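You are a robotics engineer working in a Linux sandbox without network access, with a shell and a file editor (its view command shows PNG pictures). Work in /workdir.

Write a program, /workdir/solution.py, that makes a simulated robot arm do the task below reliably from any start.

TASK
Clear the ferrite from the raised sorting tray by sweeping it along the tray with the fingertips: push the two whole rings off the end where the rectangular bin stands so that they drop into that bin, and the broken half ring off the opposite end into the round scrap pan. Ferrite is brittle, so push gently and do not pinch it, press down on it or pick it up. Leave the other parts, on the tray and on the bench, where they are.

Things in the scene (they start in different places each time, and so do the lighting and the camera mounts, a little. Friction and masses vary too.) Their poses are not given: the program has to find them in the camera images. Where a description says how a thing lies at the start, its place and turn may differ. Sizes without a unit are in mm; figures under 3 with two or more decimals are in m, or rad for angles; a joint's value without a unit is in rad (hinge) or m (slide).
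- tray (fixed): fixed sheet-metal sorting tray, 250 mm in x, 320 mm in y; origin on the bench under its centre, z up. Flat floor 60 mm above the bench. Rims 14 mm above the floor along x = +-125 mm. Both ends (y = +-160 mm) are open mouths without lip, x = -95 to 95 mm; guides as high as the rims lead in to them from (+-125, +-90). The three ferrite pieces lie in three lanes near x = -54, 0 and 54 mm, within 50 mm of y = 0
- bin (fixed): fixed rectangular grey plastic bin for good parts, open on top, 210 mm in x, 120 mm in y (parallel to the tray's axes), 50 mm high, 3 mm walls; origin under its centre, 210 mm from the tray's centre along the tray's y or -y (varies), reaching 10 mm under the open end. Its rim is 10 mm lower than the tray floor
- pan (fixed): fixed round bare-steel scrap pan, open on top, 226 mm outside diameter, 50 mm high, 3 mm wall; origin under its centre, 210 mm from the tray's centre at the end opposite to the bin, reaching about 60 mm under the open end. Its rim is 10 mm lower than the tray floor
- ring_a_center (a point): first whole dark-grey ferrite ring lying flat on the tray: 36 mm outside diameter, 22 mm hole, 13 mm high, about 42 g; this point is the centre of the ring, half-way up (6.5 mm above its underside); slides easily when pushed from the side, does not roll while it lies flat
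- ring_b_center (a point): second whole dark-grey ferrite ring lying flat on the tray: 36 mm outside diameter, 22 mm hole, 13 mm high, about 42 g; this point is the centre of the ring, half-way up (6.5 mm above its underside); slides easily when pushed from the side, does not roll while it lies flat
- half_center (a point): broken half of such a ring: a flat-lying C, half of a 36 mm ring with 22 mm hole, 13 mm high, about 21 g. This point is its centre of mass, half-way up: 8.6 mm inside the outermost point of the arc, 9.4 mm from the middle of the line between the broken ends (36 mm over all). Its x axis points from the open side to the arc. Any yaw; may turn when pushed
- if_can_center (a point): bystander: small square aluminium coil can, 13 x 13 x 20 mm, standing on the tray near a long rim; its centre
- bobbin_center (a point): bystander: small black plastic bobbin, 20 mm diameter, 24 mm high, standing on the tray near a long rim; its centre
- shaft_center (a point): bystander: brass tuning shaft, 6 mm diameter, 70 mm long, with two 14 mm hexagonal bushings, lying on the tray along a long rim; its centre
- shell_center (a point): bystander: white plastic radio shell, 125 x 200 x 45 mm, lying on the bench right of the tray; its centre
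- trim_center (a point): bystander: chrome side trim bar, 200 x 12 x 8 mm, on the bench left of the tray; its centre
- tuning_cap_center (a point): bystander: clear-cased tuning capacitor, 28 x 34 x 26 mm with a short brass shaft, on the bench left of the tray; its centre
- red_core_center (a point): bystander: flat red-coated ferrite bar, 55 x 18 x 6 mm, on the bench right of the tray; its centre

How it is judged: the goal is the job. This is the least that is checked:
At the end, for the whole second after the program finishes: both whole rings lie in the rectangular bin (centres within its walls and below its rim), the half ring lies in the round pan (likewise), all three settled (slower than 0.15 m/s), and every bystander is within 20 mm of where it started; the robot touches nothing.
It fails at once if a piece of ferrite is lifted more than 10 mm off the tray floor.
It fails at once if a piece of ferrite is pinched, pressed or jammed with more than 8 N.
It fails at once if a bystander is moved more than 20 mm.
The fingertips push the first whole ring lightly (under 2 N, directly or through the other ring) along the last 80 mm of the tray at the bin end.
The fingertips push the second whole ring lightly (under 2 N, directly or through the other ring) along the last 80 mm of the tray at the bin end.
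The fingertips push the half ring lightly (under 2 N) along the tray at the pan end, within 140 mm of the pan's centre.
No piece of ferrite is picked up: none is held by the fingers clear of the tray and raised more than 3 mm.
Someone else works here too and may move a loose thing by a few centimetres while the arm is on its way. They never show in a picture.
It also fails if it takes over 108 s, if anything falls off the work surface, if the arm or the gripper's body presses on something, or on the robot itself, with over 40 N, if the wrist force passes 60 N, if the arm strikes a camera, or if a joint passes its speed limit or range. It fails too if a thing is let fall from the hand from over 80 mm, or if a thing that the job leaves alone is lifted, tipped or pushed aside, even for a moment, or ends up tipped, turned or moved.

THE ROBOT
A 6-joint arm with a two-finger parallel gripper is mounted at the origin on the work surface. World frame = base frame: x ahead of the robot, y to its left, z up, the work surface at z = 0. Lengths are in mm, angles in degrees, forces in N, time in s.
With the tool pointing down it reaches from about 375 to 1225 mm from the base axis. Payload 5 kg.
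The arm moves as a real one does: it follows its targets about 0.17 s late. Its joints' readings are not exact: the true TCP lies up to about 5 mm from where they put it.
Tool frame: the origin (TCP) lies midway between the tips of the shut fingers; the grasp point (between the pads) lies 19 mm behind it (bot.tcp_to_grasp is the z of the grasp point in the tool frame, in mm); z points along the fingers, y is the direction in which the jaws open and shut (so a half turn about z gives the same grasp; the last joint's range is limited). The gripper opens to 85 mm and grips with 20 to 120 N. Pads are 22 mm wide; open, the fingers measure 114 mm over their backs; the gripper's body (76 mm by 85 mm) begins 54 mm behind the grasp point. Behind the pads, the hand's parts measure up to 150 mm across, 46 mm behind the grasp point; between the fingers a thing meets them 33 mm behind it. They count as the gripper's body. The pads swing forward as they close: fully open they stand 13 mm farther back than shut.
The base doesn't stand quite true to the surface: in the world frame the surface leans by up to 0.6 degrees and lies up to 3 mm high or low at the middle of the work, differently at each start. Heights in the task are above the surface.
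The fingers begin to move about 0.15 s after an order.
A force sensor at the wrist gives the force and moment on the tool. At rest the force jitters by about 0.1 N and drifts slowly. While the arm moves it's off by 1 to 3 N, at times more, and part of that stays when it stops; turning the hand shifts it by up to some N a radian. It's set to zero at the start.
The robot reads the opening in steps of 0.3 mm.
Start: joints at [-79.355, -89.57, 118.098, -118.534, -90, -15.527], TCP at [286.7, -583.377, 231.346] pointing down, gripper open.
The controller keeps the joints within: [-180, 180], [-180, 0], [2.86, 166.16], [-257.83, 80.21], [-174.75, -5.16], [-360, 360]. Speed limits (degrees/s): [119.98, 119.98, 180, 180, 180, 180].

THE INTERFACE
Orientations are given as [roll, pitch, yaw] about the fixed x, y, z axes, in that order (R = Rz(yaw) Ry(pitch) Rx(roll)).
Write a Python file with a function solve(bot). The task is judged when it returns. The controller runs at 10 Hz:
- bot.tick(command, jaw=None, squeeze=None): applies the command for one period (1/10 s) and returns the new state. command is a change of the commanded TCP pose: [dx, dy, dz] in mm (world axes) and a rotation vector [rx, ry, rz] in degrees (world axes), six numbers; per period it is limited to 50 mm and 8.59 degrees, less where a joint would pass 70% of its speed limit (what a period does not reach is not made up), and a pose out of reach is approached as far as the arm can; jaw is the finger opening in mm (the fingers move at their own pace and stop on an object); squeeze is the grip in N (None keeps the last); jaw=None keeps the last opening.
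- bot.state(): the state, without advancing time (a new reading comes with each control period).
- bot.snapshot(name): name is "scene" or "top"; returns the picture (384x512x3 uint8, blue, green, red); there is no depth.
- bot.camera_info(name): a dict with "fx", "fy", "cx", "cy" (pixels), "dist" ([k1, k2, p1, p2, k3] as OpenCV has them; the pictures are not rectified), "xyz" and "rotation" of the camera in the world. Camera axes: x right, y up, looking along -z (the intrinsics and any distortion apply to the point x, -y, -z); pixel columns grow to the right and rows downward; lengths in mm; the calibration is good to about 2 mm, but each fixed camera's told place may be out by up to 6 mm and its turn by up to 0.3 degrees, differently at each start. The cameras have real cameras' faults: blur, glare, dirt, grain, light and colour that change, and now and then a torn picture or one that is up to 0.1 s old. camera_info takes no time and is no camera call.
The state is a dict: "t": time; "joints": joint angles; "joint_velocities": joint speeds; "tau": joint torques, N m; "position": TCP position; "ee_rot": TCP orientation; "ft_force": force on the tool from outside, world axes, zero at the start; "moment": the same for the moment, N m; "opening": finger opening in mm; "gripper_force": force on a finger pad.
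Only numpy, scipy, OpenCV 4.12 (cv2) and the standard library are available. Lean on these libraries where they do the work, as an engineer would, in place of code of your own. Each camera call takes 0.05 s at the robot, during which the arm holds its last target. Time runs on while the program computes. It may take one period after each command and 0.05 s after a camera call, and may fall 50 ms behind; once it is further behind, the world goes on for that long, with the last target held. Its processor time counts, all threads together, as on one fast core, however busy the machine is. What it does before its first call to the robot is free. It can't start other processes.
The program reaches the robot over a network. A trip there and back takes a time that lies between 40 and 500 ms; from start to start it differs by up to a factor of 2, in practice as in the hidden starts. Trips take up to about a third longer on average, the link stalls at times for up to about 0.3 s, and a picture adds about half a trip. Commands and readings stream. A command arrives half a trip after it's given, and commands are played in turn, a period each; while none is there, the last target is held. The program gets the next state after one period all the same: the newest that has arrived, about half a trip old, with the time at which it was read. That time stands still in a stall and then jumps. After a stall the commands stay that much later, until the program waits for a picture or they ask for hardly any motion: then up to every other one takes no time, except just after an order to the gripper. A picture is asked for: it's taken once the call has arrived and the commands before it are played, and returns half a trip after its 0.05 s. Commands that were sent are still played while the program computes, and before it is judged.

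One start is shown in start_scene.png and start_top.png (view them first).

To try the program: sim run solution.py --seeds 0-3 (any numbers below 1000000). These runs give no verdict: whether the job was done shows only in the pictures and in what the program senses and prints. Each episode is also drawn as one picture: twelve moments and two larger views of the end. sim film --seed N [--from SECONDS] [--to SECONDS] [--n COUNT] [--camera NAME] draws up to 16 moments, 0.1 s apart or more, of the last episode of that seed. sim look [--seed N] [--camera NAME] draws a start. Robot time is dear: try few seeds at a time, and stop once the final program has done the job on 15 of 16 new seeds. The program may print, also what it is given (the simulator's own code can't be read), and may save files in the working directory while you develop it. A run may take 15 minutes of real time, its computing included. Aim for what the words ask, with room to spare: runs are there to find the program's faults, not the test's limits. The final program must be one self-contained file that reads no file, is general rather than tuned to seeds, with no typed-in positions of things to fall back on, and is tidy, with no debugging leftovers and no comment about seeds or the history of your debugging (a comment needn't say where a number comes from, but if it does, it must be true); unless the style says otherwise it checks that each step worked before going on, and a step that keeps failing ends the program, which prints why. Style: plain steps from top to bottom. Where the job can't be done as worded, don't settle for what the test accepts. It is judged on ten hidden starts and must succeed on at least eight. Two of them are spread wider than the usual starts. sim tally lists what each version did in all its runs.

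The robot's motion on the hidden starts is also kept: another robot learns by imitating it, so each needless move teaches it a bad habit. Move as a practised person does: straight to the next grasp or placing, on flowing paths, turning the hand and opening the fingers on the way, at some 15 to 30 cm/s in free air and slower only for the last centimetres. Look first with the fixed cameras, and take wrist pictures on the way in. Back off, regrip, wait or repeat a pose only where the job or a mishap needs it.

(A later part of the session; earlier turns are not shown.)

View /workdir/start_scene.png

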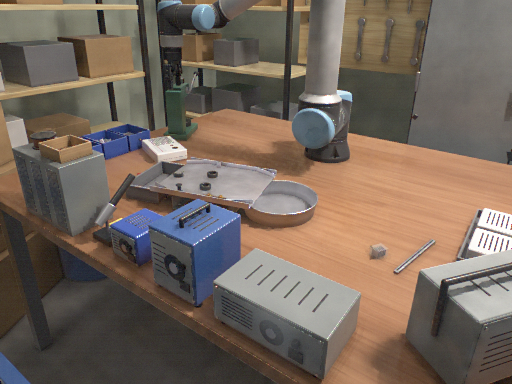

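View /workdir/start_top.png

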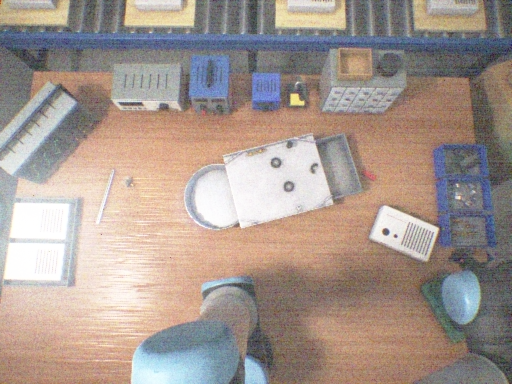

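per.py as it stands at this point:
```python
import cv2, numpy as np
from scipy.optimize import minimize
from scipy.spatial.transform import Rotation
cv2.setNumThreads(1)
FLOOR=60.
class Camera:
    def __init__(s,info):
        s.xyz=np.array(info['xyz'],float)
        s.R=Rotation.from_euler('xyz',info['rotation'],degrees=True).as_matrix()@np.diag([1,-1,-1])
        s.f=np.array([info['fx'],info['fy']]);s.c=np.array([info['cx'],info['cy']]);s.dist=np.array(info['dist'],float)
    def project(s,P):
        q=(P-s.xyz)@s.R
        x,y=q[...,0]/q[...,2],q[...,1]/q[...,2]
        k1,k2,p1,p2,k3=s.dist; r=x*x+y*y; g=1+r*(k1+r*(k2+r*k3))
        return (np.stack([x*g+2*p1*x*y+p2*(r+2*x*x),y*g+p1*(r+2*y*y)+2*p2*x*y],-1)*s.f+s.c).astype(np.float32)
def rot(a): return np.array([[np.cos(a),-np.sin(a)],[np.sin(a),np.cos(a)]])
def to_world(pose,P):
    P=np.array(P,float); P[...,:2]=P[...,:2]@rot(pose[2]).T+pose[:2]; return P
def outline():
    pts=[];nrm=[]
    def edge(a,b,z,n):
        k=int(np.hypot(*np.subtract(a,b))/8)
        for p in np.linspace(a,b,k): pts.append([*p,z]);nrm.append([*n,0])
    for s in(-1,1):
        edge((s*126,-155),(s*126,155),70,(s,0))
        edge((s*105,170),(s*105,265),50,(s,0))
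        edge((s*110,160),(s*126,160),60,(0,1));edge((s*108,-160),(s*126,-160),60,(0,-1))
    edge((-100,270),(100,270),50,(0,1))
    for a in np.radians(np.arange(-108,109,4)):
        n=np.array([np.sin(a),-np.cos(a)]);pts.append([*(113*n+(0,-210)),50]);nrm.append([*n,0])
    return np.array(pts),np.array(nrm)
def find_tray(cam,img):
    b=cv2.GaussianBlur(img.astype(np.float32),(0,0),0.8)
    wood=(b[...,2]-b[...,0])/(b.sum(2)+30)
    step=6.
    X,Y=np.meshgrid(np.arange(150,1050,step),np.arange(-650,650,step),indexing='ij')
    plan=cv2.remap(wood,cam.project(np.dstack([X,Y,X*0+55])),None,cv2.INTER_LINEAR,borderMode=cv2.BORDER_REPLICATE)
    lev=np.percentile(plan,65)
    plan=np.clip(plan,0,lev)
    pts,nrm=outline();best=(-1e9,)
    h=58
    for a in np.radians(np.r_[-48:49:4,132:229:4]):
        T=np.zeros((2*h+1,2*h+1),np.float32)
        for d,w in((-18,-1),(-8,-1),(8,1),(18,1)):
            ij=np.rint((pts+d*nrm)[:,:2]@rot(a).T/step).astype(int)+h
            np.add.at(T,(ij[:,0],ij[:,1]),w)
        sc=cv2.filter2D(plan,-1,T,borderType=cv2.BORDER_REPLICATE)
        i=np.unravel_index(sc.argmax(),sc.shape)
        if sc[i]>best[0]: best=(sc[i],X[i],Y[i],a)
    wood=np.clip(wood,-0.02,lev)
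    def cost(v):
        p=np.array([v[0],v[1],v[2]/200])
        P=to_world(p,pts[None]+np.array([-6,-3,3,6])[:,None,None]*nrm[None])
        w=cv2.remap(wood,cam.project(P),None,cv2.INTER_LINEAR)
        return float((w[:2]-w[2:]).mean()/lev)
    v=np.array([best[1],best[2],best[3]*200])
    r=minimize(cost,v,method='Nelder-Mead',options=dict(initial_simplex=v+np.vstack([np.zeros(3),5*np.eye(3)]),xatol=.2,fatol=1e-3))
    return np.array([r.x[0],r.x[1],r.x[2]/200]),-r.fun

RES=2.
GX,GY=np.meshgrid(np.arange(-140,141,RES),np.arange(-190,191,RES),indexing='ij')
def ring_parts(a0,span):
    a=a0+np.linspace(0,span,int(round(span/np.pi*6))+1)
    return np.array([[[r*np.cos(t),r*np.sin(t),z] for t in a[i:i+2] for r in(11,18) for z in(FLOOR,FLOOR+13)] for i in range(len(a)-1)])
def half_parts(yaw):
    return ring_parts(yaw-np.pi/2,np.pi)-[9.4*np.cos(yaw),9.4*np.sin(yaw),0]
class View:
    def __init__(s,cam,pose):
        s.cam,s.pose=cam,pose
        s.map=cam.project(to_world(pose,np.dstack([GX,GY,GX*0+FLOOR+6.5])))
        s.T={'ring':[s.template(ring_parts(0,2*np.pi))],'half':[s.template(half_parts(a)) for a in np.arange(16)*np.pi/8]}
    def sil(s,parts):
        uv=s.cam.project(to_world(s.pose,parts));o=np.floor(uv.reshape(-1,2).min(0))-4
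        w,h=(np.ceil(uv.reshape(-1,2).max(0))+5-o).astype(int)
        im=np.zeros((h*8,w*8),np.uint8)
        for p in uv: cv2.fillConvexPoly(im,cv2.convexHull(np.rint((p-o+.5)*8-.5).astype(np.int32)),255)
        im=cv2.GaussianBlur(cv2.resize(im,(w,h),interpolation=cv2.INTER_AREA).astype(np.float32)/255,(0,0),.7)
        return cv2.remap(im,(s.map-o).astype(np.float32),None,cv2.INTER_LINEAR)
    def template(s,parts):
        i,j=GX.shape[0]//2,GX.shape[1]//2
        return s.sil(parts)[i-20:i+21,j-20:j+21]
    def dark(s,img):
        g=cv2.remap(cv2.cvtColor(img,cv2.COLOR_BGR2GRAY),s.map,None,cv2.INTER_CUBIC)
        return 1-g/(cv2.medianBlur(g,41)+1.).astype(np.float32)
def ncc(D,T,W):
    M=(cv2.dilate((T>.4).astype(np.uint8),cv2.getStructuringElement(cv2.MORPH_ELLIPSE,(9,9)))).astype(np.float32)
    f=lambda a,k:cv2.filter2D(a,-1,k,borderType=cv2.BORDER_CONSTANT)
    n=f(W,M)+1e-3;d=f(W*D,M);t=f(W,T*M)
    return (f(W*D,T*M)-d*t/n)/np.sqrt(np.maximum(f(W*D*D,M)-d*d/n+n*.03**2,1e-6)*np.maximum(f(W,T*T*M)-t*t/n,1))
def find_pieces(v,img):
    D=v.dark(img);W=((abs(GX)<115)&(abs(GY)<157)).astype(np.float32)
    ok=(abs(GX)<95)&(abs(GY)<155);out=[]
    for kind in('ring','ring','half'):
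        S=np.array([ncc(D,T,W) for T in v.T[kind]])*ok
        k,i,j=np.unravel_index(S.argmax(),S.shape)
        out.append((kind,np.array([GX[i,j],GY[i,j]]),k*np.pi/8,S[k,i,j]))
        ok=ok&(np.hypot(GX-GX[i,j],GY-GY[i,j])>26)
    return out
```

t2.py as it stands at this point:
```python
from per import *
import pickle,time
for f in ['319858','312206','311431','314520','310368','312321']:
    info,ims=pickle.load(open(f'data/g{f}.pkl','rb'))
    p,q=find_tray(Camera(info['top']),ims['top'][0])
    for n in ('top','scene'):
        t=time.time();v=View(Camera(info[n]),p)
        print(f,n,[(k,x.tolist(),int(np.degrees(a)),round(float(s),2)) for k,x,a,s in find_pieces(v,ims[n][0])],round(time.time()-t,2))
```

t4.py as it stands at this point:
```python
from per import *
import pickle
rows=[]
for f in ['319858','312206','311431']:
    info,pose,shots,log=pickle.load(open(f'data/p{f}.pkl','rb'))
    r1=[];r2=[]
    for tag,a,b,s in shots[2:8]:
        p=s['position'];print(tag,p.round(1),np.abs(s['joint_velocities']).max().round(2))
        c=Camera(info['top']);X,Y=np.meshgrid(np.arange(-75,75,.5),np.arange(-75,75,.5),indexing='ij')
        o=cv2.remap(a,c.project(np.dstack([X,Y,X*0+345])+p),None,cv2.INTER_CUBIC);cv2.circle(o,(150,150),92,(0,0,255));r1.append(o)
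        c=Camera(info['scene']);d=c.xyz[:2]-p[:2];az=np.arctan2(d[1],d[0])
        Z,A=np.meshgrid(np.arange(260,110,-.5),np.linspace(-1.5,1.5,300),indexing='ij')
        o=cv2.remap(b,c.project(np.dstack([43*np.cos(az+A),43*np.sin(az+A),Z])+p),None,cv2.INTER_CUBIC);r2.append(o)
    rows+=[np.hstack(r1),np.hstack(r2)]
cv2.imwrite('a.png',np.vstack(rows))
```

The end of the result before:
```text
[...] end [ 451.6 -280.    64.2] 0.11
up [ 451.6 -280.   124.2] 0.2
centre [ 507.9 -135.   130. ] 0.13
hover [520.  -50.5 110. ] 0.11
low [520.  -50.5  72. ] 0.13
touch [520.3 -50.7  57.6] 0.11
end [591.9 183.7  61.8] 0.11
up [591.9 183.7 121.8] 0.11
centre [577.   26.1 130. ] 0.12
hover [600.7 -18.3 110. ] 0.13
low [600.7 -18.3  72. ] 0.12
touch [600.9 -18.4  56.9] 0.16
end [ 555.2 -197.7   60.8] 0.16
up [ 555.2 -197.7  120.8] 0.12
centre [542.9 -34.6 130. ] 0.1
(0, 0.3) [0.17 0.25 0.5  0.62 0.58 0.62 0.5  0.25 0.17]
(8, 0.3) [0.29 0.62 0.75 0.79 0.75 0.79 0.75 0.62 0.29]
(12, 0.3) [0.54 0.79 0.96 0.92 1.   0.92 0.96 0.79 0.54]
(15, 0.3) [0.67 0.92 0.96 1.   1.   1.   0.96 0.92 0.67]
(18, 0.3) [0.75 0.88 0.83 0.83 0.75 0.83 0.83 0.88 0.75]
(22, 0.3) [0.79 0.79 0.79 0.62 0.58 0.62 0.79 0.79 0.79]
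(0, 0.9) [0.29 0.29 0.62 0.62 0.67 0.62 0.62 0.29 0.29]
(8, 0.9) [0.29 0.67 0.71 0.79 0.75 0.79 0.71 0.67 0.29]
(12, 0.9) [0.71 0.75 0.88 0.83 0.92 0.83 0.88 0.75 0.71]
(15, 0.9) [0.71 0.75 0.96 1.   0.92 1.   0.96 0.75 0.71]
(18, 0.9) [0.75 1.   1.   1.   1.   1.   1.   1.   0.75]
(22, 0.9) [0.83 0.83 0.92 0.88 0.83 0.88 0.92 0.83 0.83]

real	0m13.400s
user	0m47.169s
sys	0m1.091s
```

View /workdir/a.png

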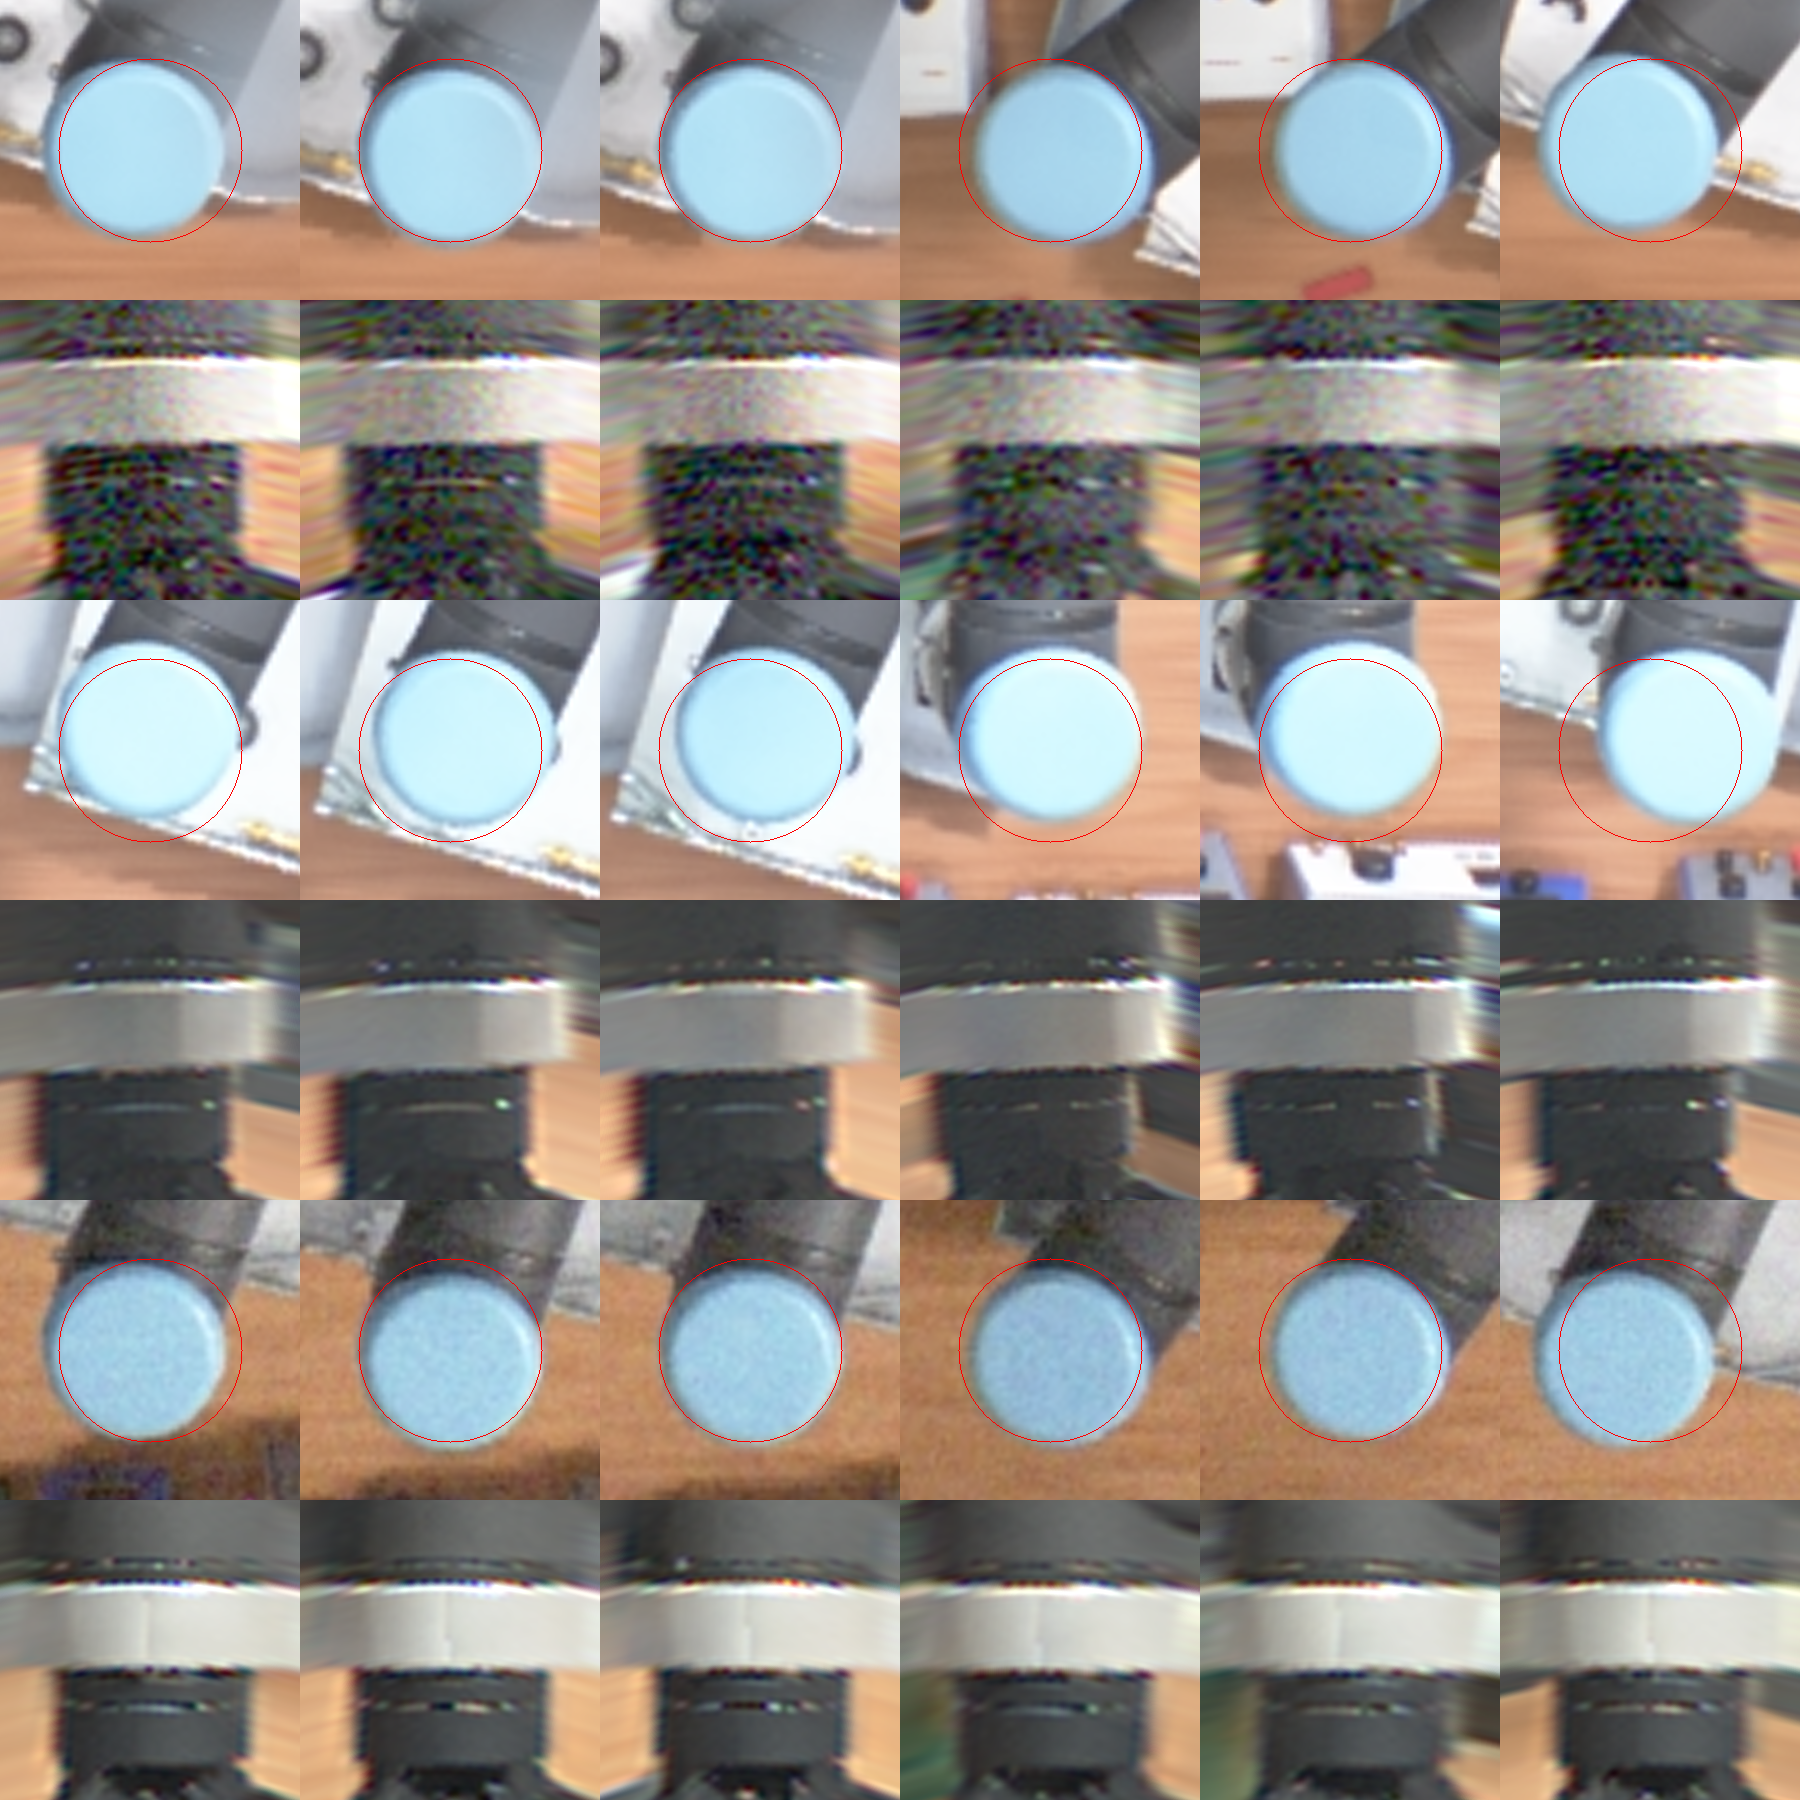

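```bash
cd /workdir; cat > solution.py <<'E'
"""Sweep two ferrite rings into the bin and the half ring into the pan.

The fingers, held a little apart, form a cradle that carries each piece along a
planned path to its end of the tray. Both fixed cameras find the pieces and the
wrist, so the fingertips keep clear of the floor without having to touch it.

Lengths are in mm, angles in rad. The tray frame has its origin on the bench
under the tray's centre and +y towards the bin.
"""
from collections import namedtuple
from itertools import permutations, product

import cv2
import numpy as np
from scipy import ndimage, optimize
from scipy.spatial.transform import Rotation

cv2.setNumThreads(1)

# Tray and parts
FLOOR = 60.0
TRAY_END = 160.0
FLOOR_OUTLINE = np.array([(95, 160), (125, 90), (125, -90), (95, -160),
                          (-95, -160), (-125, -90), (-125, 90), (-95, 160)], float)
OUTER_R, INNER_R, THICKNESS = 18.0, 11.0, 13.0
HALF_CENTROID = 9.4
COUNT = {"ring": 2, "half": 1}
DIRECTION = {"ring": 1, "half": -1}

# Marks on the tool axis: radius, and height above the TCP
CAP_R, CAP_Z = 44.0, 345.0      # blue cap on top of the wrist
BAND_R, BAND_Z = 44.0, 183.0    # lower edge of the light band above the gripper

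# Sweeping
GAP = {"ring": 22.0, "half": 15.0}      # finger opening of the cradle
LEAD = {"ring": 25.0, "half": 19.0}     # from the TCP to a cradled piece's centre
PAD_HALF_WIDTH, FINGER_THICKNESS = 11.0, 11.0
RUN_UP = 42.0                           # from the landing place to the piece's centre
SWEEP_Z = FLOOR + 6.0
HOVER_Z = FLOOR + 50.0
CLEAR_Z = FLOOR + 140.0
AIR_SPEED, DESCENT_SPEED, MEET_SPEED, SWEEP_SPEED = 250.0, 100.0, 50.0, 85.0
TURN_SPEED = 1.2
BUMP_FORCE = 10.0
MAX_MOVES = 10

# Plan views of the tray
CELL = 2.0
GRID = np.stack(np.meshgrid(np.arange(-140, 141, CELL), np.arange(-190, 191, CELL),
                            indexing="ij"), -1)
MIN_MATCH, MIN_VISIBLE = 0.68, 0.6

Piece = namedtuple("Piece", "kind xy yaw seen")
Stroke = namedtuple("Stroke", "piece path heading")


class Failure(Exception):
    """A step that did not work and cannot be put right."""


# ---------------------------------------------------------------- geometry

def unit(angle):
    return np.stack([np.cos(angle), np.sin(angle)], -1)


def at_height(xy, z):
    xy = np.asarray(xy, float)
    return np.concatenate([xy, np.broadcast_to(z, xy.shape[:-1])[..., None]], -1)


def to_world(tray, points):
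    """Tray-frame points in the world; tray is (x, y, yaw)."""
    turn = Rotation.from_euler("z", tray[2]).as_matrix()
    return np.asarray(points, float) @ turn.T + (tray[0], tray[1], 0.0)


def cell_of(xy):
    return (np.asarray(xy) - GRID[0, 0]) / CELL


def sample(grid_map, xy):
    """Values of a plan-view map at tray-frame places."""
    cells = np.moveaxis(cell_of(np.atleast_2d(xy)), -1, 0)
    return ndimage.map_coordinates(grid_map, cells, order=1, mode="nearest")


def peak(score):
    """Sub-cell place of a map's maximum."""
    best = np.array(np.unravel_index(score.argmax(), score.shape))
    place = best.astype(float)
    for axis, step in enumerate(np.eye(score.ndim, dtype=int)):
        if 0 < best[axis] < score.shape[axis] - 1:
            a, b, c = (score[tuple(best + k * step)] for k in (-1, 0, 1))
            place[axis] += 0.5 * (c - a) / (2 * b - a - c + 1e-9)
    return place


def disc(radius):
    size = 2 * round(radius / CELL) + 1
    return cv2.getStructuringElement(cv2.MORPH_ELLIPSE, (size, size))


def piece_solids(kind, yaw=0.0):
    """A piece at the tray's centre, as the corners of convex segments."""
    if kind == "ring":
        angles, centre = np.linspace(0, 2 * np.pi, 13), np.zeros(2)
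    else:
        angles, centre = yaw + np.linspace(-np.pi / 2, np.pi / 2, 7), -HALF_CENTROID * unit(yaw)
    return np.array([[(*(centre + r * unit(a)), z) for a in angles[i:i + 2]
                      for r in (INNER_R, OUTER_R) for z in (FLOOR, FLOOR + THICKNESS)]
                     for i in range(len(angles) - 1)])


def arm_solids(tcp):
    """Generous convex hulls round the hand, wrist and forearm, tool pointing down."""
    azimuth = np.arctan2(tcp[1], tcp[0]) - np.arcsin(174 / np.hypot(*tcp[:2]))
    out, left = at_height(unit(azimuth + np.array([0, np.pi / 2])), 0.0)
    up = np.array([0.0, 0.0, 1.0])
    wrist = tcp + 289 * up
    bend = wrist - 120 * out
    forearm_end = bend - 135 * left
    reach, rise = forearm_end @ out, forearm_end[2] - 181
    span = np.hypot(reach, rise)
    slope = np.arctan2(rise, reach) + np.arccos((613**2 + span**2 - 572**2) / (2 * 613 * span))
    elbow = 39 * left + 613 * np.cos(slope) * out + (181 + 613 * np.sin(slope)) * up
    around = np.arange(12) * np.pi / 6
    circle = at_height(unit(around), 0.0)
    ball = np.concatenate([circle * np.cos(a) + up * np.sin(a) for a in around[:7] - np.pi / 2])
    columns = [((0, 30), (40, 34)), ((35, 34), (65, 72), (105, 72), (130, 54)),
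               ((130, 54), (355, 56))]
    links = [(wrist, bend - 35 * out, 60), (bend, forearm_end - 35 * left, 64),
             (forearm_end, elbow, 58)]
    return ([np.concatenate([tcp + z * up + r * circle for z, r in c]) for c in columns]
            + [np.concatenate([a + r * ball, b + r * ball]) for a, b, r in links])


# ---------------------------------------------------------------- cameras

class Camera:
    def __init__(self, info):
        self.xyz = np.array(info["xyz"], float)
        turn = Rotation.from_euler("xyz", info["rotation"], degrees=True)
        self.axes = turn.as_matrix() * (1, -1, -1)
        self.focal = np.array([info["fx"], info["fy"]])
        self.centre = np.array([info["cx"], info["cy"]])
        self.dist = info["dist"]

    def project(self, points):
        """Pixels of an array of world points of any shape."""
        local = (points - self.xyz) @ self.axes
        x, y = local[..., 0] / local[..., 2], local[..., 1] / local[..., 2]
        k1, k2, p1, p2, k3 = self.dist
        r2 = np.minimum(x * x + y * y, 1.2)
        gain = 1 + r2 * (k1 + r2 * (k2 + r2 * k3))
        bent = np.stack([x * gain + 2 * p1 * x * y + p2 * (r2 + 2 * x * x),
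                         y * gain + 2 * p2 * x * y + p1 * (r2 + 2 * y * y)], -1)
        return (bent * self.focal + self.centre).astype(np.float32)

    def read(self, image, points):
        """Image values at a two-dimensional array of world points."""
        return cv2.remap(image, self.project(points), None, cv2.INTER_LINEAR,
                         borderMode=cv2.BORDER_REPLICATE)


class PlanView:
    """One camera's pictures of the tray, resampled on GRID at half the pieces' height."""

    YAWS = np.arange(16) * np.pi / 8

    def __init__(self, camera, tray, noise):
        self.camera, self.tray, self.noise = camera, tray, noise
        self.points = to_world(tray, at_height(GRID, FLOOR + THICKNESS / 2))
        inner_floor = to_world(tray, at_height(FLOOR_OUTLINE * (0.9, 0.98), FLOOR))
        self.usable = self.silhouette([inner_floor]) > 0.5
        self.shapes = [("ring", 0.0)] + [("half", yaw) for yaw in self.YAWS]
        i, j = cell_of((0, 0)).astype(int)
        self.templates = [
            self.silhouette(to_world(tray, piece_solids(*shape)), 6)[i - 20:i + 21, j - 20:j + 21]
            for shape in self.shapes]

    def silhouette(self, solids, fine=1):
        """How convex solids, given by their world corners, show in this view (0 to 1)."""
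        pixels = self.camera.project(self.points)
        origin = np.floor(pixels.min((0, 1))) - 2
        width, height = (np.ceil(pixels.max((0, 1))) + 3 - origin).astype(int)
        canvas = np.zeros((height * fine, width * fine), np.uint8)
        for solid in solids:
            corners = (self.camera.project(solid) - origin + 0.5) * fine - 0.5
            cv2.fillConvexPoly(canvas, cv2.convexHull(np.rint(corners).astype(np.int32)), 255)
        canvas = cv2.resize(canvas, (width, height), interpolation=cv2.INTER_AREA)
        canvas = cv2.GaussianBlur(canvas.astype(np.float32) / 255, (0, 0), 0.7)
        return cv2.remap(canvas, pixels - origin, None, cv2.INTER_LINEAR)

    def visible(self, tcp):
        """Cells of the floor that neither the arm nor anything fixed hides."""
        return self.usable & (self.silhouette(arm_solids(tcp)) < 0.2)

    def plan(self, image):
        return self.camera.read(image, self.points)

    def match(self, image, visible):
        """Per shape and cell: correlation with the picture, and the share of the shape in view."""
        def total(values, kernel):
            return cv2.filter2D(values, -1, kernel, borderType=cv2.BORDER_CONSTANT)

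        grey = cv2.cvtColor(self.plan(image), cv2.COLOR_BGR2GRAY).astype(np.float32)
        weight = visible.astype(np.float32)
        dark = weight * (1 - grey / float(np.median(grey[visible]) if visible.any() else 255))
        scores, shares = [], []
        for template in self.templates:
            window = cv2.dilate(np.float32(template > 0.4), disc(8))
            shape = template * window
            n, d, s = total(weight, window) + 1e-2, total(dark, window), total(weight, shape)
            dark_spread = np.maximum(total(dark**2, window) - d * d / n, 0) + n * self.noise**2
            shape_spread = np.maximum(total(weight, shape**2) - s * s / n, 1)
            scores.append((total(dark, shape) - d * s / n) / np.sqrt(dark_spread * shape_spread))
            shares.append(np.minimum(s / shape.sum(), 1.25 * n / window.sum()))
        return np.array(scores), np.array(shares)

    def oddness(self, image):
        """How much each cell differs from the floor around it, in brightness and in colour."""
        plan = cv2.GaussianBlur(self.plan(image), (0, 0), 1.0)
        ratio = (plan + 1.0) / (cv2.medianBlur(plan, 31) + 1.0)
        return np.abs(ratio.mean(2) - 1), np.abs(ratio[..., 0] - ratio[..., 2])


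def find_tray(camera, image):
    """Fit the grey outline of tray, bin and pan on the wooden bench: (x, y, yaw), contrast."""
    edges = [((-100, 270), (100, 270), 50, (0, 1))]
    for s in (-1, 1):
        edges += [((s * 126, -155), (s * 126, 155), 70, (s, 0)),
                  ((s * 105, 170), (s * 105, 265), 50, (s, 0)),
                  ((s * 110, 160), (s * 126, 160), 60, (0, 1)),
                  ((s * 110, -160), (s * 126, -160), 60, (0, -1))]
    outline = [(*p, z, *normal, 0) for a, b, z, normal in edges
               for p in np.linspace(a, b, int(np.hypot(*np.subtract(a, b)) / 8))]
    outline += [(*(113 * n - (0, 210)), 50, *n, 0) for n in unit(np.radians(np.arange(162, 379, 4)))]
    points, normals = np.hsplit(np.array(outline), 2)

    smooth = cv2.GaussianBlur(image.astype(np.float32), (0, 0), 0.8)
    wood = (smooth[..., 2] - smooth[..., 0]) / (smooth.sum(2) + 30)
    step, reach = 6.0, 58
    bench = np.stack(np.meshgrid(np.arange(150, 1050, step), np.arange(-650, 650, step),
                                 indexing="ij"), -1)
    plan = camera.read(wood, at_height(bench, 55.0))
    grey_level, wood_level = np.percentile(plan, (12, 65))
    plan, wood = (np.clip((w - grey_level) / (wood_level - grey_level), 0, 1).astype(np.float32)
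                  for w in (plan, wood))

    guesses = []
    for yaw in np.radians(np.r_[-56:57:4, 124:237:4]):
        kernel = np.zeros((2 * reach + 1,) * 2, np.float32)
        for outward in (-18, -8, 8, 18):
            cells = np.rint(to_world((0, 0, yaw), points + outward * normals) / step).astype(int)
            np.add.at(kernel, (cells[:, 0] + reach, cells[:, 1] + reach), np.sign(outward))
        score = cv2.filter2D(plan, -1, kernel, borderType=cv2.BORDER_REPLICATE)
        guesses.append((score.max(), *bench.reshape(-1, 2)[score.argmax()], yaw))

    probes = points + np.array([-6, -3, 3, 6])[:, None, None] * normals

    def misfit(tray):
        values = camera.read(wood, to_world(tray, probes))
        return float((values[:2] - values[2:]).mean())

    start = np.array(max(guesses)[1:])
    simplex = start + np.vstack([np.zeros(3), np.diag([5, 5, 0.025])])
    fit = optimize.minimize(misfit, start, method="Nelder-Mead",
                            options=dict(initial_simplex=simplex, xatol=0.1, fatol=1e-3))
    return fit.x, -fit.fun


def find_pieces(views, images, tcp):
    """The pieces that show on the tray, and a map of where one would have shown."""
    scores, shares = np.swapaxes([view.match(image, view.visible(tcp))
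                                  for view, image in zip(views, images)], 0, 1)
    weights = np.clip(shares - 0.4, 1e-4, None)**2
    match = (scores * weights).sum(0) / weights.sum(0)
    in_view = shares.max(0)
    rating = np.where(in_view > MIN_VISIBLE, match - 0.15 * (1 - in_view), 0)
    rating[:, np.abs(GRID[..., 0]) > 100] = 0
    kinds = np.array([kind for kind, _ in views[0].shapes])
    pieces = []
    while rating.max() > MIN_MATCH:
        shape, i, j = np.unravel_index(rating.argmax(), rating.shape)
        kind, yaw = views[0].shapes[shape]
        xy = GRID[i - 1, j - 1] + CELL * peak(match[shape, i - 1:i + 2, j - 1:j + 2])
        pieces.append(Piece(kind, xy, yaw, True))
        rating[:, np.linalg.norm(GRID - xy, axis=-1) < 26] = 0
        if sum(p.kind == kind for p in pieces) == COUNT[kind]:
            rating[kinds == kind] = 0
    return pieces, in_view.min(0)


def align_scene(view, image, pieces, tcp):
    """Shift the scene camera's calibration until it sees the pieces where the top camera does."""
    colour = np.log(cv2.GaussianBlur(view.plan(image), (0, 0), 1.5) + 10.0)
    blueness = colour[..., 0] - colour[..., 2]
    blue = np.uint8(blueness > np.percentile(blueness[view.usable], 30) + 0.3)
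    blocked = cv2.dilate(cv2.morphologyEx(blue, cv2.MORPH_CLOSE, disc(24)), disc(4))
    scores, shares = view.match(image, view.visible(tcp) & (blocked == 0))
    shifts = np.stack(np.meshgrid(*[np.arange(-36, 37, CELL)] * 2, indexing="ij"), -1)
    shapes = [view.shapes.index((p.kind, p.yaw)) for p in pieces]
    evidence = sum(sample((scores[k] - 0.3) * shares[k]**2, p.xy + shifts)
                   for k, p in zip(shapes, pieces))
    shift = shifts[0, 0] + CELL * peak(evidence)
    middle = np.mean([p.xy for p in pieces], 0)
    told, seen = view.camera.project(
        to_world(view.tray, at_height([middle, middle + shift], FLOOR + THICKNESS / 2)))
    return seen - told, ndimage.shift(blocked, -shift / CELL, order=0) > 0, evidence.max()


def near_pieces(view, pieces):
    """Cells that the pieces, with a margin for blur and shadow, take up in a view."""
    solids = [to_world(view.tray, solid + (*p.xy, 0)) for p in pieces
              for solid in piece_solids(p.kind, p.yaw)]
    return cv2.dilate(np.uint8(view.silhouette(solids) > 0.3), disc(10)) > 0


def map_clearance(view, image, pieces):
    """Distance from each cell to the nearest rim, guide or bystander."""
    x, y = np.abs(GRID[..., 0]), np.abs(GRID[..., 1])
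    walls = (x > np.interp(y, (90, TRAY_END), (123, 93))) & (y <= TRAY_END)
    brightness, colour = view.oddness(image)
    odd = ((brightness > 0.10) | (colour > 0.12)) & (x > 75) & (x < 114) & (y < 110)
    odd = cv2.morphologyEx(np.uint8(odd & ~near_pieces(view, pieces)), cv2.MORPH_OPEN, disc(2))
    return CELL * ndimage.distance_transform_edt(~(walls | (odd > 0)))


def find_hand_offset(top, scene, top_image, scene_image, tcp):
    """Where the cameras see the hand, less where the joints put it; None if it does not show."""
    # The top camera gives the line of sight through the wrist's cap.
    blueness = top_image[..., 0].astype(np.float32) - top_image[..., 2]
    rim = at_height(unit(np.arange(48) * np.pi / 24), 0.0)
    steps = np.arange(-18, 19.0)
    shifts = at_height(np.stack(np.meshgrid(steps, steps, indexing="ij"), -1), 0.0)
    centres = tcp + (0, 0, CAP_Z) + shifts.reshape(-1, 1, 3)
    drop = (top.read(blueness, centres + (CAP_R - 2.5) * rim)
            - top.read(blueness, centres + (CAP_R + 2.5) * rim))
    cap_score = np.sqrt(np.maximum(drop, 0)).mean(1).reshape(len(steps), -1)
    cap_shift = np.r_[steps[0] + peak(cap_score), 0.0]

    # The scene camera gives the height along that line, from the band's lower edge.
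    sight = tcp + (0, 0, CAP_Z) - top.xyz
    rises = np.arange(-14, 14.1, 0.5)
    offsets = cap_shift + rises[:, None] * sight / sight[2]
    facing = np.arctan2(*(scene.xyz - tcp)[1::-1]) + np.linspace(-0.6, 0.6, 25)
    edge = tcp + offsets[:, None] + at_height(BAND_R * unit(facing), BAND_Z)
    grey = cv2.cvtColor(scene_image, cv2.COLOR_BGR2GRAY).astype(np.float32)
    band_score = (scene.read(grey, edge + (0, 0, 2.5)) - scene.read(grey, edge - (0, 0, 2.5))).mean(1)
    rise = rises[0] + 0.5 * peak(band_score)[0]

    if cap_score.max() < 3.5 or band_score.max() < 15 or abs(rise) > 10:
        return None
    return cap_shift + 0.85 * rise * sight / sight[2]


def merge(known, found, in_view):
    """The pieces just found, plus the known ones that are merely hidden."""
    pieces, fresh = [], list(found)

    def distance(old, new):
        return np.linalg.norm(old.xy - new.xy) if old.kind == new.kind else np.inf

    for old in sorted(known, key=lambda p: min((distance(p, new) for new in found), default=0)):
        gaps = [distance(old, new) for new in fresh]
        if min(gaps, default=np.inf) < 70:
            new = fresh.pop(int(np.argmin(gaps)))
            pieces.append(old._replace(seen=True) if min(gaps) < 4 else new)
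        elif sample(in_view, old.xy)[0] < 0.85:
            pieces.append(old._replace(seen=False))
        else:
            return None
    return pieces + fresh


# ---------------------------------------------------------------- planning

def candidate_strokes(piece, others, clearance):
    """Curves from a piece to its end of the tray, their own costs, and those per other piece."""
    side = DIRECTION[piece.kind]
    angle, exit_x, bend = np.array(list(product(
        np.radians(np.arange(-60, 61, 7.5)), np.arange(-60, 61, 10.0), (0.25, 0.5)))).T
    end_y = side * max(TRAY_END + 5, side * piece.xy[1] + 20)
    end = np.stack([exit_x, np.full_like(exit_x, end_y)], -1)
    first = unit(side * np.pi / 2 + angle)
    control = piece.xy + (bend * abs(end_y - piece.xy[1]))[:, None] * first
    t = np.linspace(0, 1, 25)[:, None]
    a, b, c = piece.xy, control[:, None], end[:, None]
    paths = (1 - t)**2 * a + 2 * t * (1 - t) * b + t**2 * c
    tangents = (1 - t) * (b - a) + t * (c - b)
    headings = side * np.pi / 2 + np.arctan2(-side * tangents[..., 0], side * tangents[..., 1])

    # Outer corners of the fingers all along the stroke, from the landing on.
    behind = np.r_[RUN_UP, np.full(len(t), LEAD[piece.kind])]
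    index = np.r_[0, np.arange(len(t))]
    ahead, across = unit(headings[:, index]), unit(headings[:, index] + np.pi / 2)
    hand = paths[:, index] - behind[:, None] * ahead
    half_span = GAP[piece.kind] / 2 + FINGER_THICKNESS
    corners = np.stack([hand + i * PAD_HALF_WIDTH * ahead + j * half_span * across
                        for i in (-1, 1) for j in (-1, -0.4, 0.4, 1)], 2)

    def crowding(gap, wanted):
        return np.maximum(wanted - gap, 0)**2 + 30 * np.maximum(4 - gap, 0)**2

    lengths = np.linalg.norm(np.diff(paths, axis=1), axis=-1)
    turns = np.abs(np.diff(headings, axis=1))
    fixed_gap = np.minimum(sample(clearance, corners).min((1, 2)),
                           sample(clearance, paths[:, 2:]).min(1) - OUTER_R)
    own = (lengths.sum(1) + (turns**2 / lengths).sum(1) * (1.2e4 if piece.kind == "ring" else 3e4)
           + 40 * np.abs(angle) + 3 * crowding(fixed_gap, 16)
           + 0.3 * np.maximum(np.abs(corners[..., 0]).max((1, 2)) - 85, 0)**2
           + 1e3 * np.maximum(np.abs(headings[:, -1] - side * np.pi / 2) - 0.5, 0))
    per_other = {}
    for key, other in others.items():
        finger_gap = np.linalg.norm(corners - other.xy, axis=-1).min(2) - OUTER_R - 1
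        piece_gap = np.linalg.norm(paths[:, 2:] - other.xy, axis=-1).min(1) - 2 * OUTER_R - 1
        per_other[key] = (3 * crowding(finger_gap[:, 0], 12)
                          + crowding(np.minimum(finger_gap.min(1), piece_gap), 16))
    return paths, headings, own, per_other


def plan_stroke(pieces, clearance, hand_xy):
    """The first stroke of the order that clears the tray with most room and least travel."""
    options = [candidate_strokes(piece, {k: p for k, p in enumerate(pieces) if k != i}, clearance)
               for i, piece in enumerate(pieces)]
    plans = []
    for order in permutations(range(len(pieces))):
        total, place, strokes = 0.0, hand_xy, []
        for n, i in enumerate(order):
            paths, headings, own, per_other = options[i]
            cost = own + sum(per_other[k] for k in order[n + 1:])
            best = cost.argmin()
            strokes.append(Stroke(pieces[i], paths[best], headings[best]))
            total += cost[best] + 0.3 * np.linalg.norm(landing(strokes[-1]) - place)
            place = paths[best, -1]
        plans.append((total, strokes[0]))
    return min(plans, key=lambda plan: plan[0])[1]


def landing(stroke, back=0.0):
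    return stroke.path[0] - (RUN_UP + back) * unit(stroke.heading[0])


def hover_place(stroke, views, offset_free_tcp=None):
    """The nearest place above and behind the landing from which a camera sees the piece."""
    patch = np.linalg.norm(GRID - stroke.piece.xy, axis=-1) < 28
    places = [at_height(landing(stroke, back), HOVER_Z + 0.3 * back) for back in (10, 35, 60, 90)]
    shares = [max(view.visible(to_world(view.tray, place))[patch & view.usable].sum()
                  for view in views) / (patch & views[0].usable).sum() for place in places]
    return places[int(np.argmax(np.minimum(shares, 0.85)))]


def sweep_route(stroke):
    """Waypoints (place, heading, speed): down behind the piece, along the stroke, and up."""
    first, last = stroke.heading[0], stroke.heading[-1]
    hand = stroke.path - LEAD[stroke.piece.kind] * unit(stroke.heading)
    route = [(at_height(landing(stroke, 4), FLOOR + 32), first, 1.5 * DESCENT_SPEED),
             (at_height(landing(stroke), FLOOR + 14), first, DESCENT_SPEED),
             (at_height(landing(stroke), SWEEP_Z), first, MEET_SPEED),
             (at_height(hand[0], SWEEP_Z), first, MEET_SPEED)]
    route += [(at_height(xy, SWEEP_Z), heading, SWEEP_SPEED)
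              for xy, heading in zip(hand[1:], stroke.heading[1:])]
    past_edge = stroke.path[-1] + 3 * unit(last)
    return route + [(at_height(past_edge, SWEEP_Z), last, SWEEP_SPEED),
                    (at_height(past_edge + 6 * unit(last), FLOOR + 42), last, 1.5 * DESCENT_SPEED)]


# ---------------------------------------------------------------- motion

class Arm:
    """Moves the downward-pointing tool through tray-frame waypoints."""

    def __init__(self, bot, tray):
        self.bot, self.tray = bot, tray
        state = bot.state()
        self.target = np.r_[state["position"], np.radians(state["ee_rot"][2])]
        self.offset = np.zeros(3)

    def tcp(self):
        """The commanded TCP, where the cameras would see it."""
        return self.target[:3] + self.offset

    def place(self):
        return to_world((0, 0, -self.tray[2]), self.tcp() - (*self.tray[:2], 0))

    def follow(self, route, gap=None):
        """Run through the waypoints with rounded corners. False if the hand bumped and rose.

        The fingers take the new gap once the hand is above the parts for good.
        """
        poses, times = [self.target], [0.0]
        for place, heading, speed in route:
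            yaw = poses[-1][3] if heading is None else heading + self.tray[2]
            yaw += np.pi * np.round((-np.pi / 2 - yaw) / np.pi) if len(poses) == 0 else \
                np.pi * np.round((self.tray[2] + np.pi / 2 - yaw) / np.pi) + self.yaw_shift()
            poses.append(np.r_[to_world(self.tray, place) - self.offset, yaw])
            step = poses[-1] - poses[-2]
            times.append(times[-1] + max(np.linalg.norm(step[:3]) / speed,
                                         abs(step[3]) / TURN_SPEED, 1e-3))
        clock = np.arange(-0.3, times[-1] + 0.4, 0.02)
        track = np.stack([np.interp(clock, times, column) for column in np.transpose(poses)], 1)
        track = ndimage.gaussian_filter1d(track, 5.5, axis=0, mode="nearest", truncate=2.7)[5::5]
        track[-1] = poses[-1]

        low = np.flatnonzero(track[:, 2] + self.offset[2] < FLOOR + 28)
        rest_force = self.bot.state()["ft_force"]
        for n, pose in enumerate(track):
            state = self.command(pose, gap if n > max(low, default=-1) else None)
            if (state["position"][2] + self.offset[2] < FLOOR + 28
                    and state["ft_force"][2] - rest_force[2] > BUMP_FORCE):
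                for rise in (8, 14, 14, 8):
                    self.command(self.target + (0, 0, rise, 0))
                return False
        return True

    def yaw_shift(self):
        return -np.pi * np.round((self.tray[2] + np.pi) / np.pi)

    def command(self, pose, gap=None):
        step, self.target = pose - self.target, pose
        return self.bot.tick([*step[:3], 0, 0, np.degrees(step[3])], jaw=gap)

    def settle(self):
        for _ in range(20):
            if np.linalg.norm(self.command(self.target)["position"] - self.target[:3]) < 1.5:
                return
        raise Failure("the arm does not reach its target")
E
cat > t5.py <<'E'
from solution import *
import solution as S,pickle,time
out=[]
for f in ['319858','312206','311431','314520','310368','312321']:
    info,ims=pickle.load(open(f'data/g{f}.pkl','rb'))
    top,sc=Camera(info['top']),Camera(info['scene']);tcp=np.array([286.7,-583.4,231.3])
    t=time.time();tray,q=find_tray(top,ims['top'][0]);t1=time.time()
    tv=PlanView(top,tray,.03);P,iv=find_pieces([tv],[ims['top'][0]],tcp);t2=time.time()
    sv=PlanView(sc,tray,.08);sh,bl,ev=align_scene(sv,ims['scene'][0],P,tcp);sc.centre+=sh;sv.usable&=~bl
    P2,_=find_pieces([sv],[ims['scene'][1]],tcp);t3=time.time()
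    print(f,tray.round(2),round(q,2),sh,ev,[(p.kind,p.xy.round(1)) for p in P],[(p.kind,p.xy.round(1)) for p in P2],np.round([t1-t,t2-t1,t3-t2],2))
    cl=map_clearance(tv,ims['top'][0],P)
    a=tv.plan(ims['top'][0]);b=a.copy();b[cl==0]=(0,0,255);c=sv.plan(ims['scene'][0]);c[~sv.usable]//=2
    out.append(cv2.resize(np.hstack([a,b,c]),None,fx=2,fy=2))
    try: _,_,shots,_=pickle.load(open(f'data/p{f}.pkl','rb'))
    except: continue
    for tag,a,b,s in shots[2:5]: print('  ',tag,s['position'][2].round(1),find_hand_offset(top,sc,a,b,s['position']))
cv2.imwrite('a.png',np.vstack(out))
E
python3 t5.py
```

View /workdir/a.png

```text
319858 [ 507.8  -135.28    2.85] 0.46 [ 1.8998413 -2.4833221] 1.4164715 [('half', array([-8.1, 85.2])), ('ring', array([-42.6,  -8.7])), ('ring', array([ 12.3, -64.1]))] [('ring', array([ 14.6, -63.8])), ('ring', array([-43. ,  -9.4])), ('half', array([-13.9,  83.9]))] [0.34 0.45 0.73]
   hover 110.0 [ 0.17618525 -8.80207399 -2.53844286]
   low 72.0 [ 3.79015121 -0.60138904 -0.83402551]
   touch 60.1 [ 2.28122526 -0.09296748 -0.622956  ]
312206 [ 5.7697e+02  2.6000e+01 -3.0000e-01] 0.51 [-3.8317108  2.6921844] 1.4957434 [('half', array([-22.6, 128. ])), ('ring', array([ 39.7, -21.1])), ('ring', array([-31.6, -48.5]))] [('half', array([-21.1, 128. ])), ('ring', array([-34.2, -49.9])), ('ring', array([ 38.7, -21.8]))] [0.33 0.42 0.79]
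   hover 110.0 [-10.5561634   -0.99211834  -1.5273145 ]
   low 72.0 [-6.4759492   7.60998754  0.32331339]
   touch 57.6 [-7.82436802  7.99248586 -0.13977409]
311431 [543.02 -34.45   2.9 ] 0.5 [2.8048706 1.9972534] 1.6912296 [('ring', array([-52.3,  12.3])), ('half', array([16.2, 50.6])), ('ring', array([-36.1,  94.7]))] [('ring', array([-52. ,  12.7])), ('ring', array([-37. ,  94.5])), ('half', array([15.9, 50.1]))] [0.38 0.53 0.87]
   hover 110.0 [ 0.02294914 -8.14606483 -1.80345922]
   low 72.0 [4.40223356 0.21038962 0.65189099]
   touch 56.9 [2.77943578 0.56858916 0.05727345]
314520 [632.06  60.58   3.29] 0.35 [0.9987488 2.0842285] 1.5275073 [('half', array([-35.8, 116.2])), ('ring', array([-54.2, -43.6])), ('ring', array([ 56.6, -58.6]))] [('ring', array([ 54.8, -59.5])), ('ring', array([-52.7, -43.4])), ('half', array([-37.7, 116.6]))] [0.31 0.39 0.64]
310368 [5.9551e+02 8.3910e+01 2.7000e-01] 0.5 [-0.37602234 -1.0217133 ] 1.6264699 [('ring', array([ 33.6, -95.7])), ('ring', array([-60.1, -90.8])), ('half', array([43.1, 23.1]))] [('ring', array([-63.6, -93.5])), ('half', array([42.4, 23.3])), ('ring', array([ 34.5, -95.3]))] [0.42 0.5  0.77]
312321 [ 6.3079e+02  4.1250e+01 -1.4000e-01] 0.53 [-1.2597961   0.19976807] 1.6931489 [('half', array([ 39.2, -37.7])), ('ring', array([-38.8, -96.8])), ('ring', array([-4.5, 26.4]))] [('ring', array([-38.8, -97.6])), ('ring', array([-6.2, 26.3])), ('half', array([ 40.1, -37.2]))] [0.43 0.5  0.68]
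```

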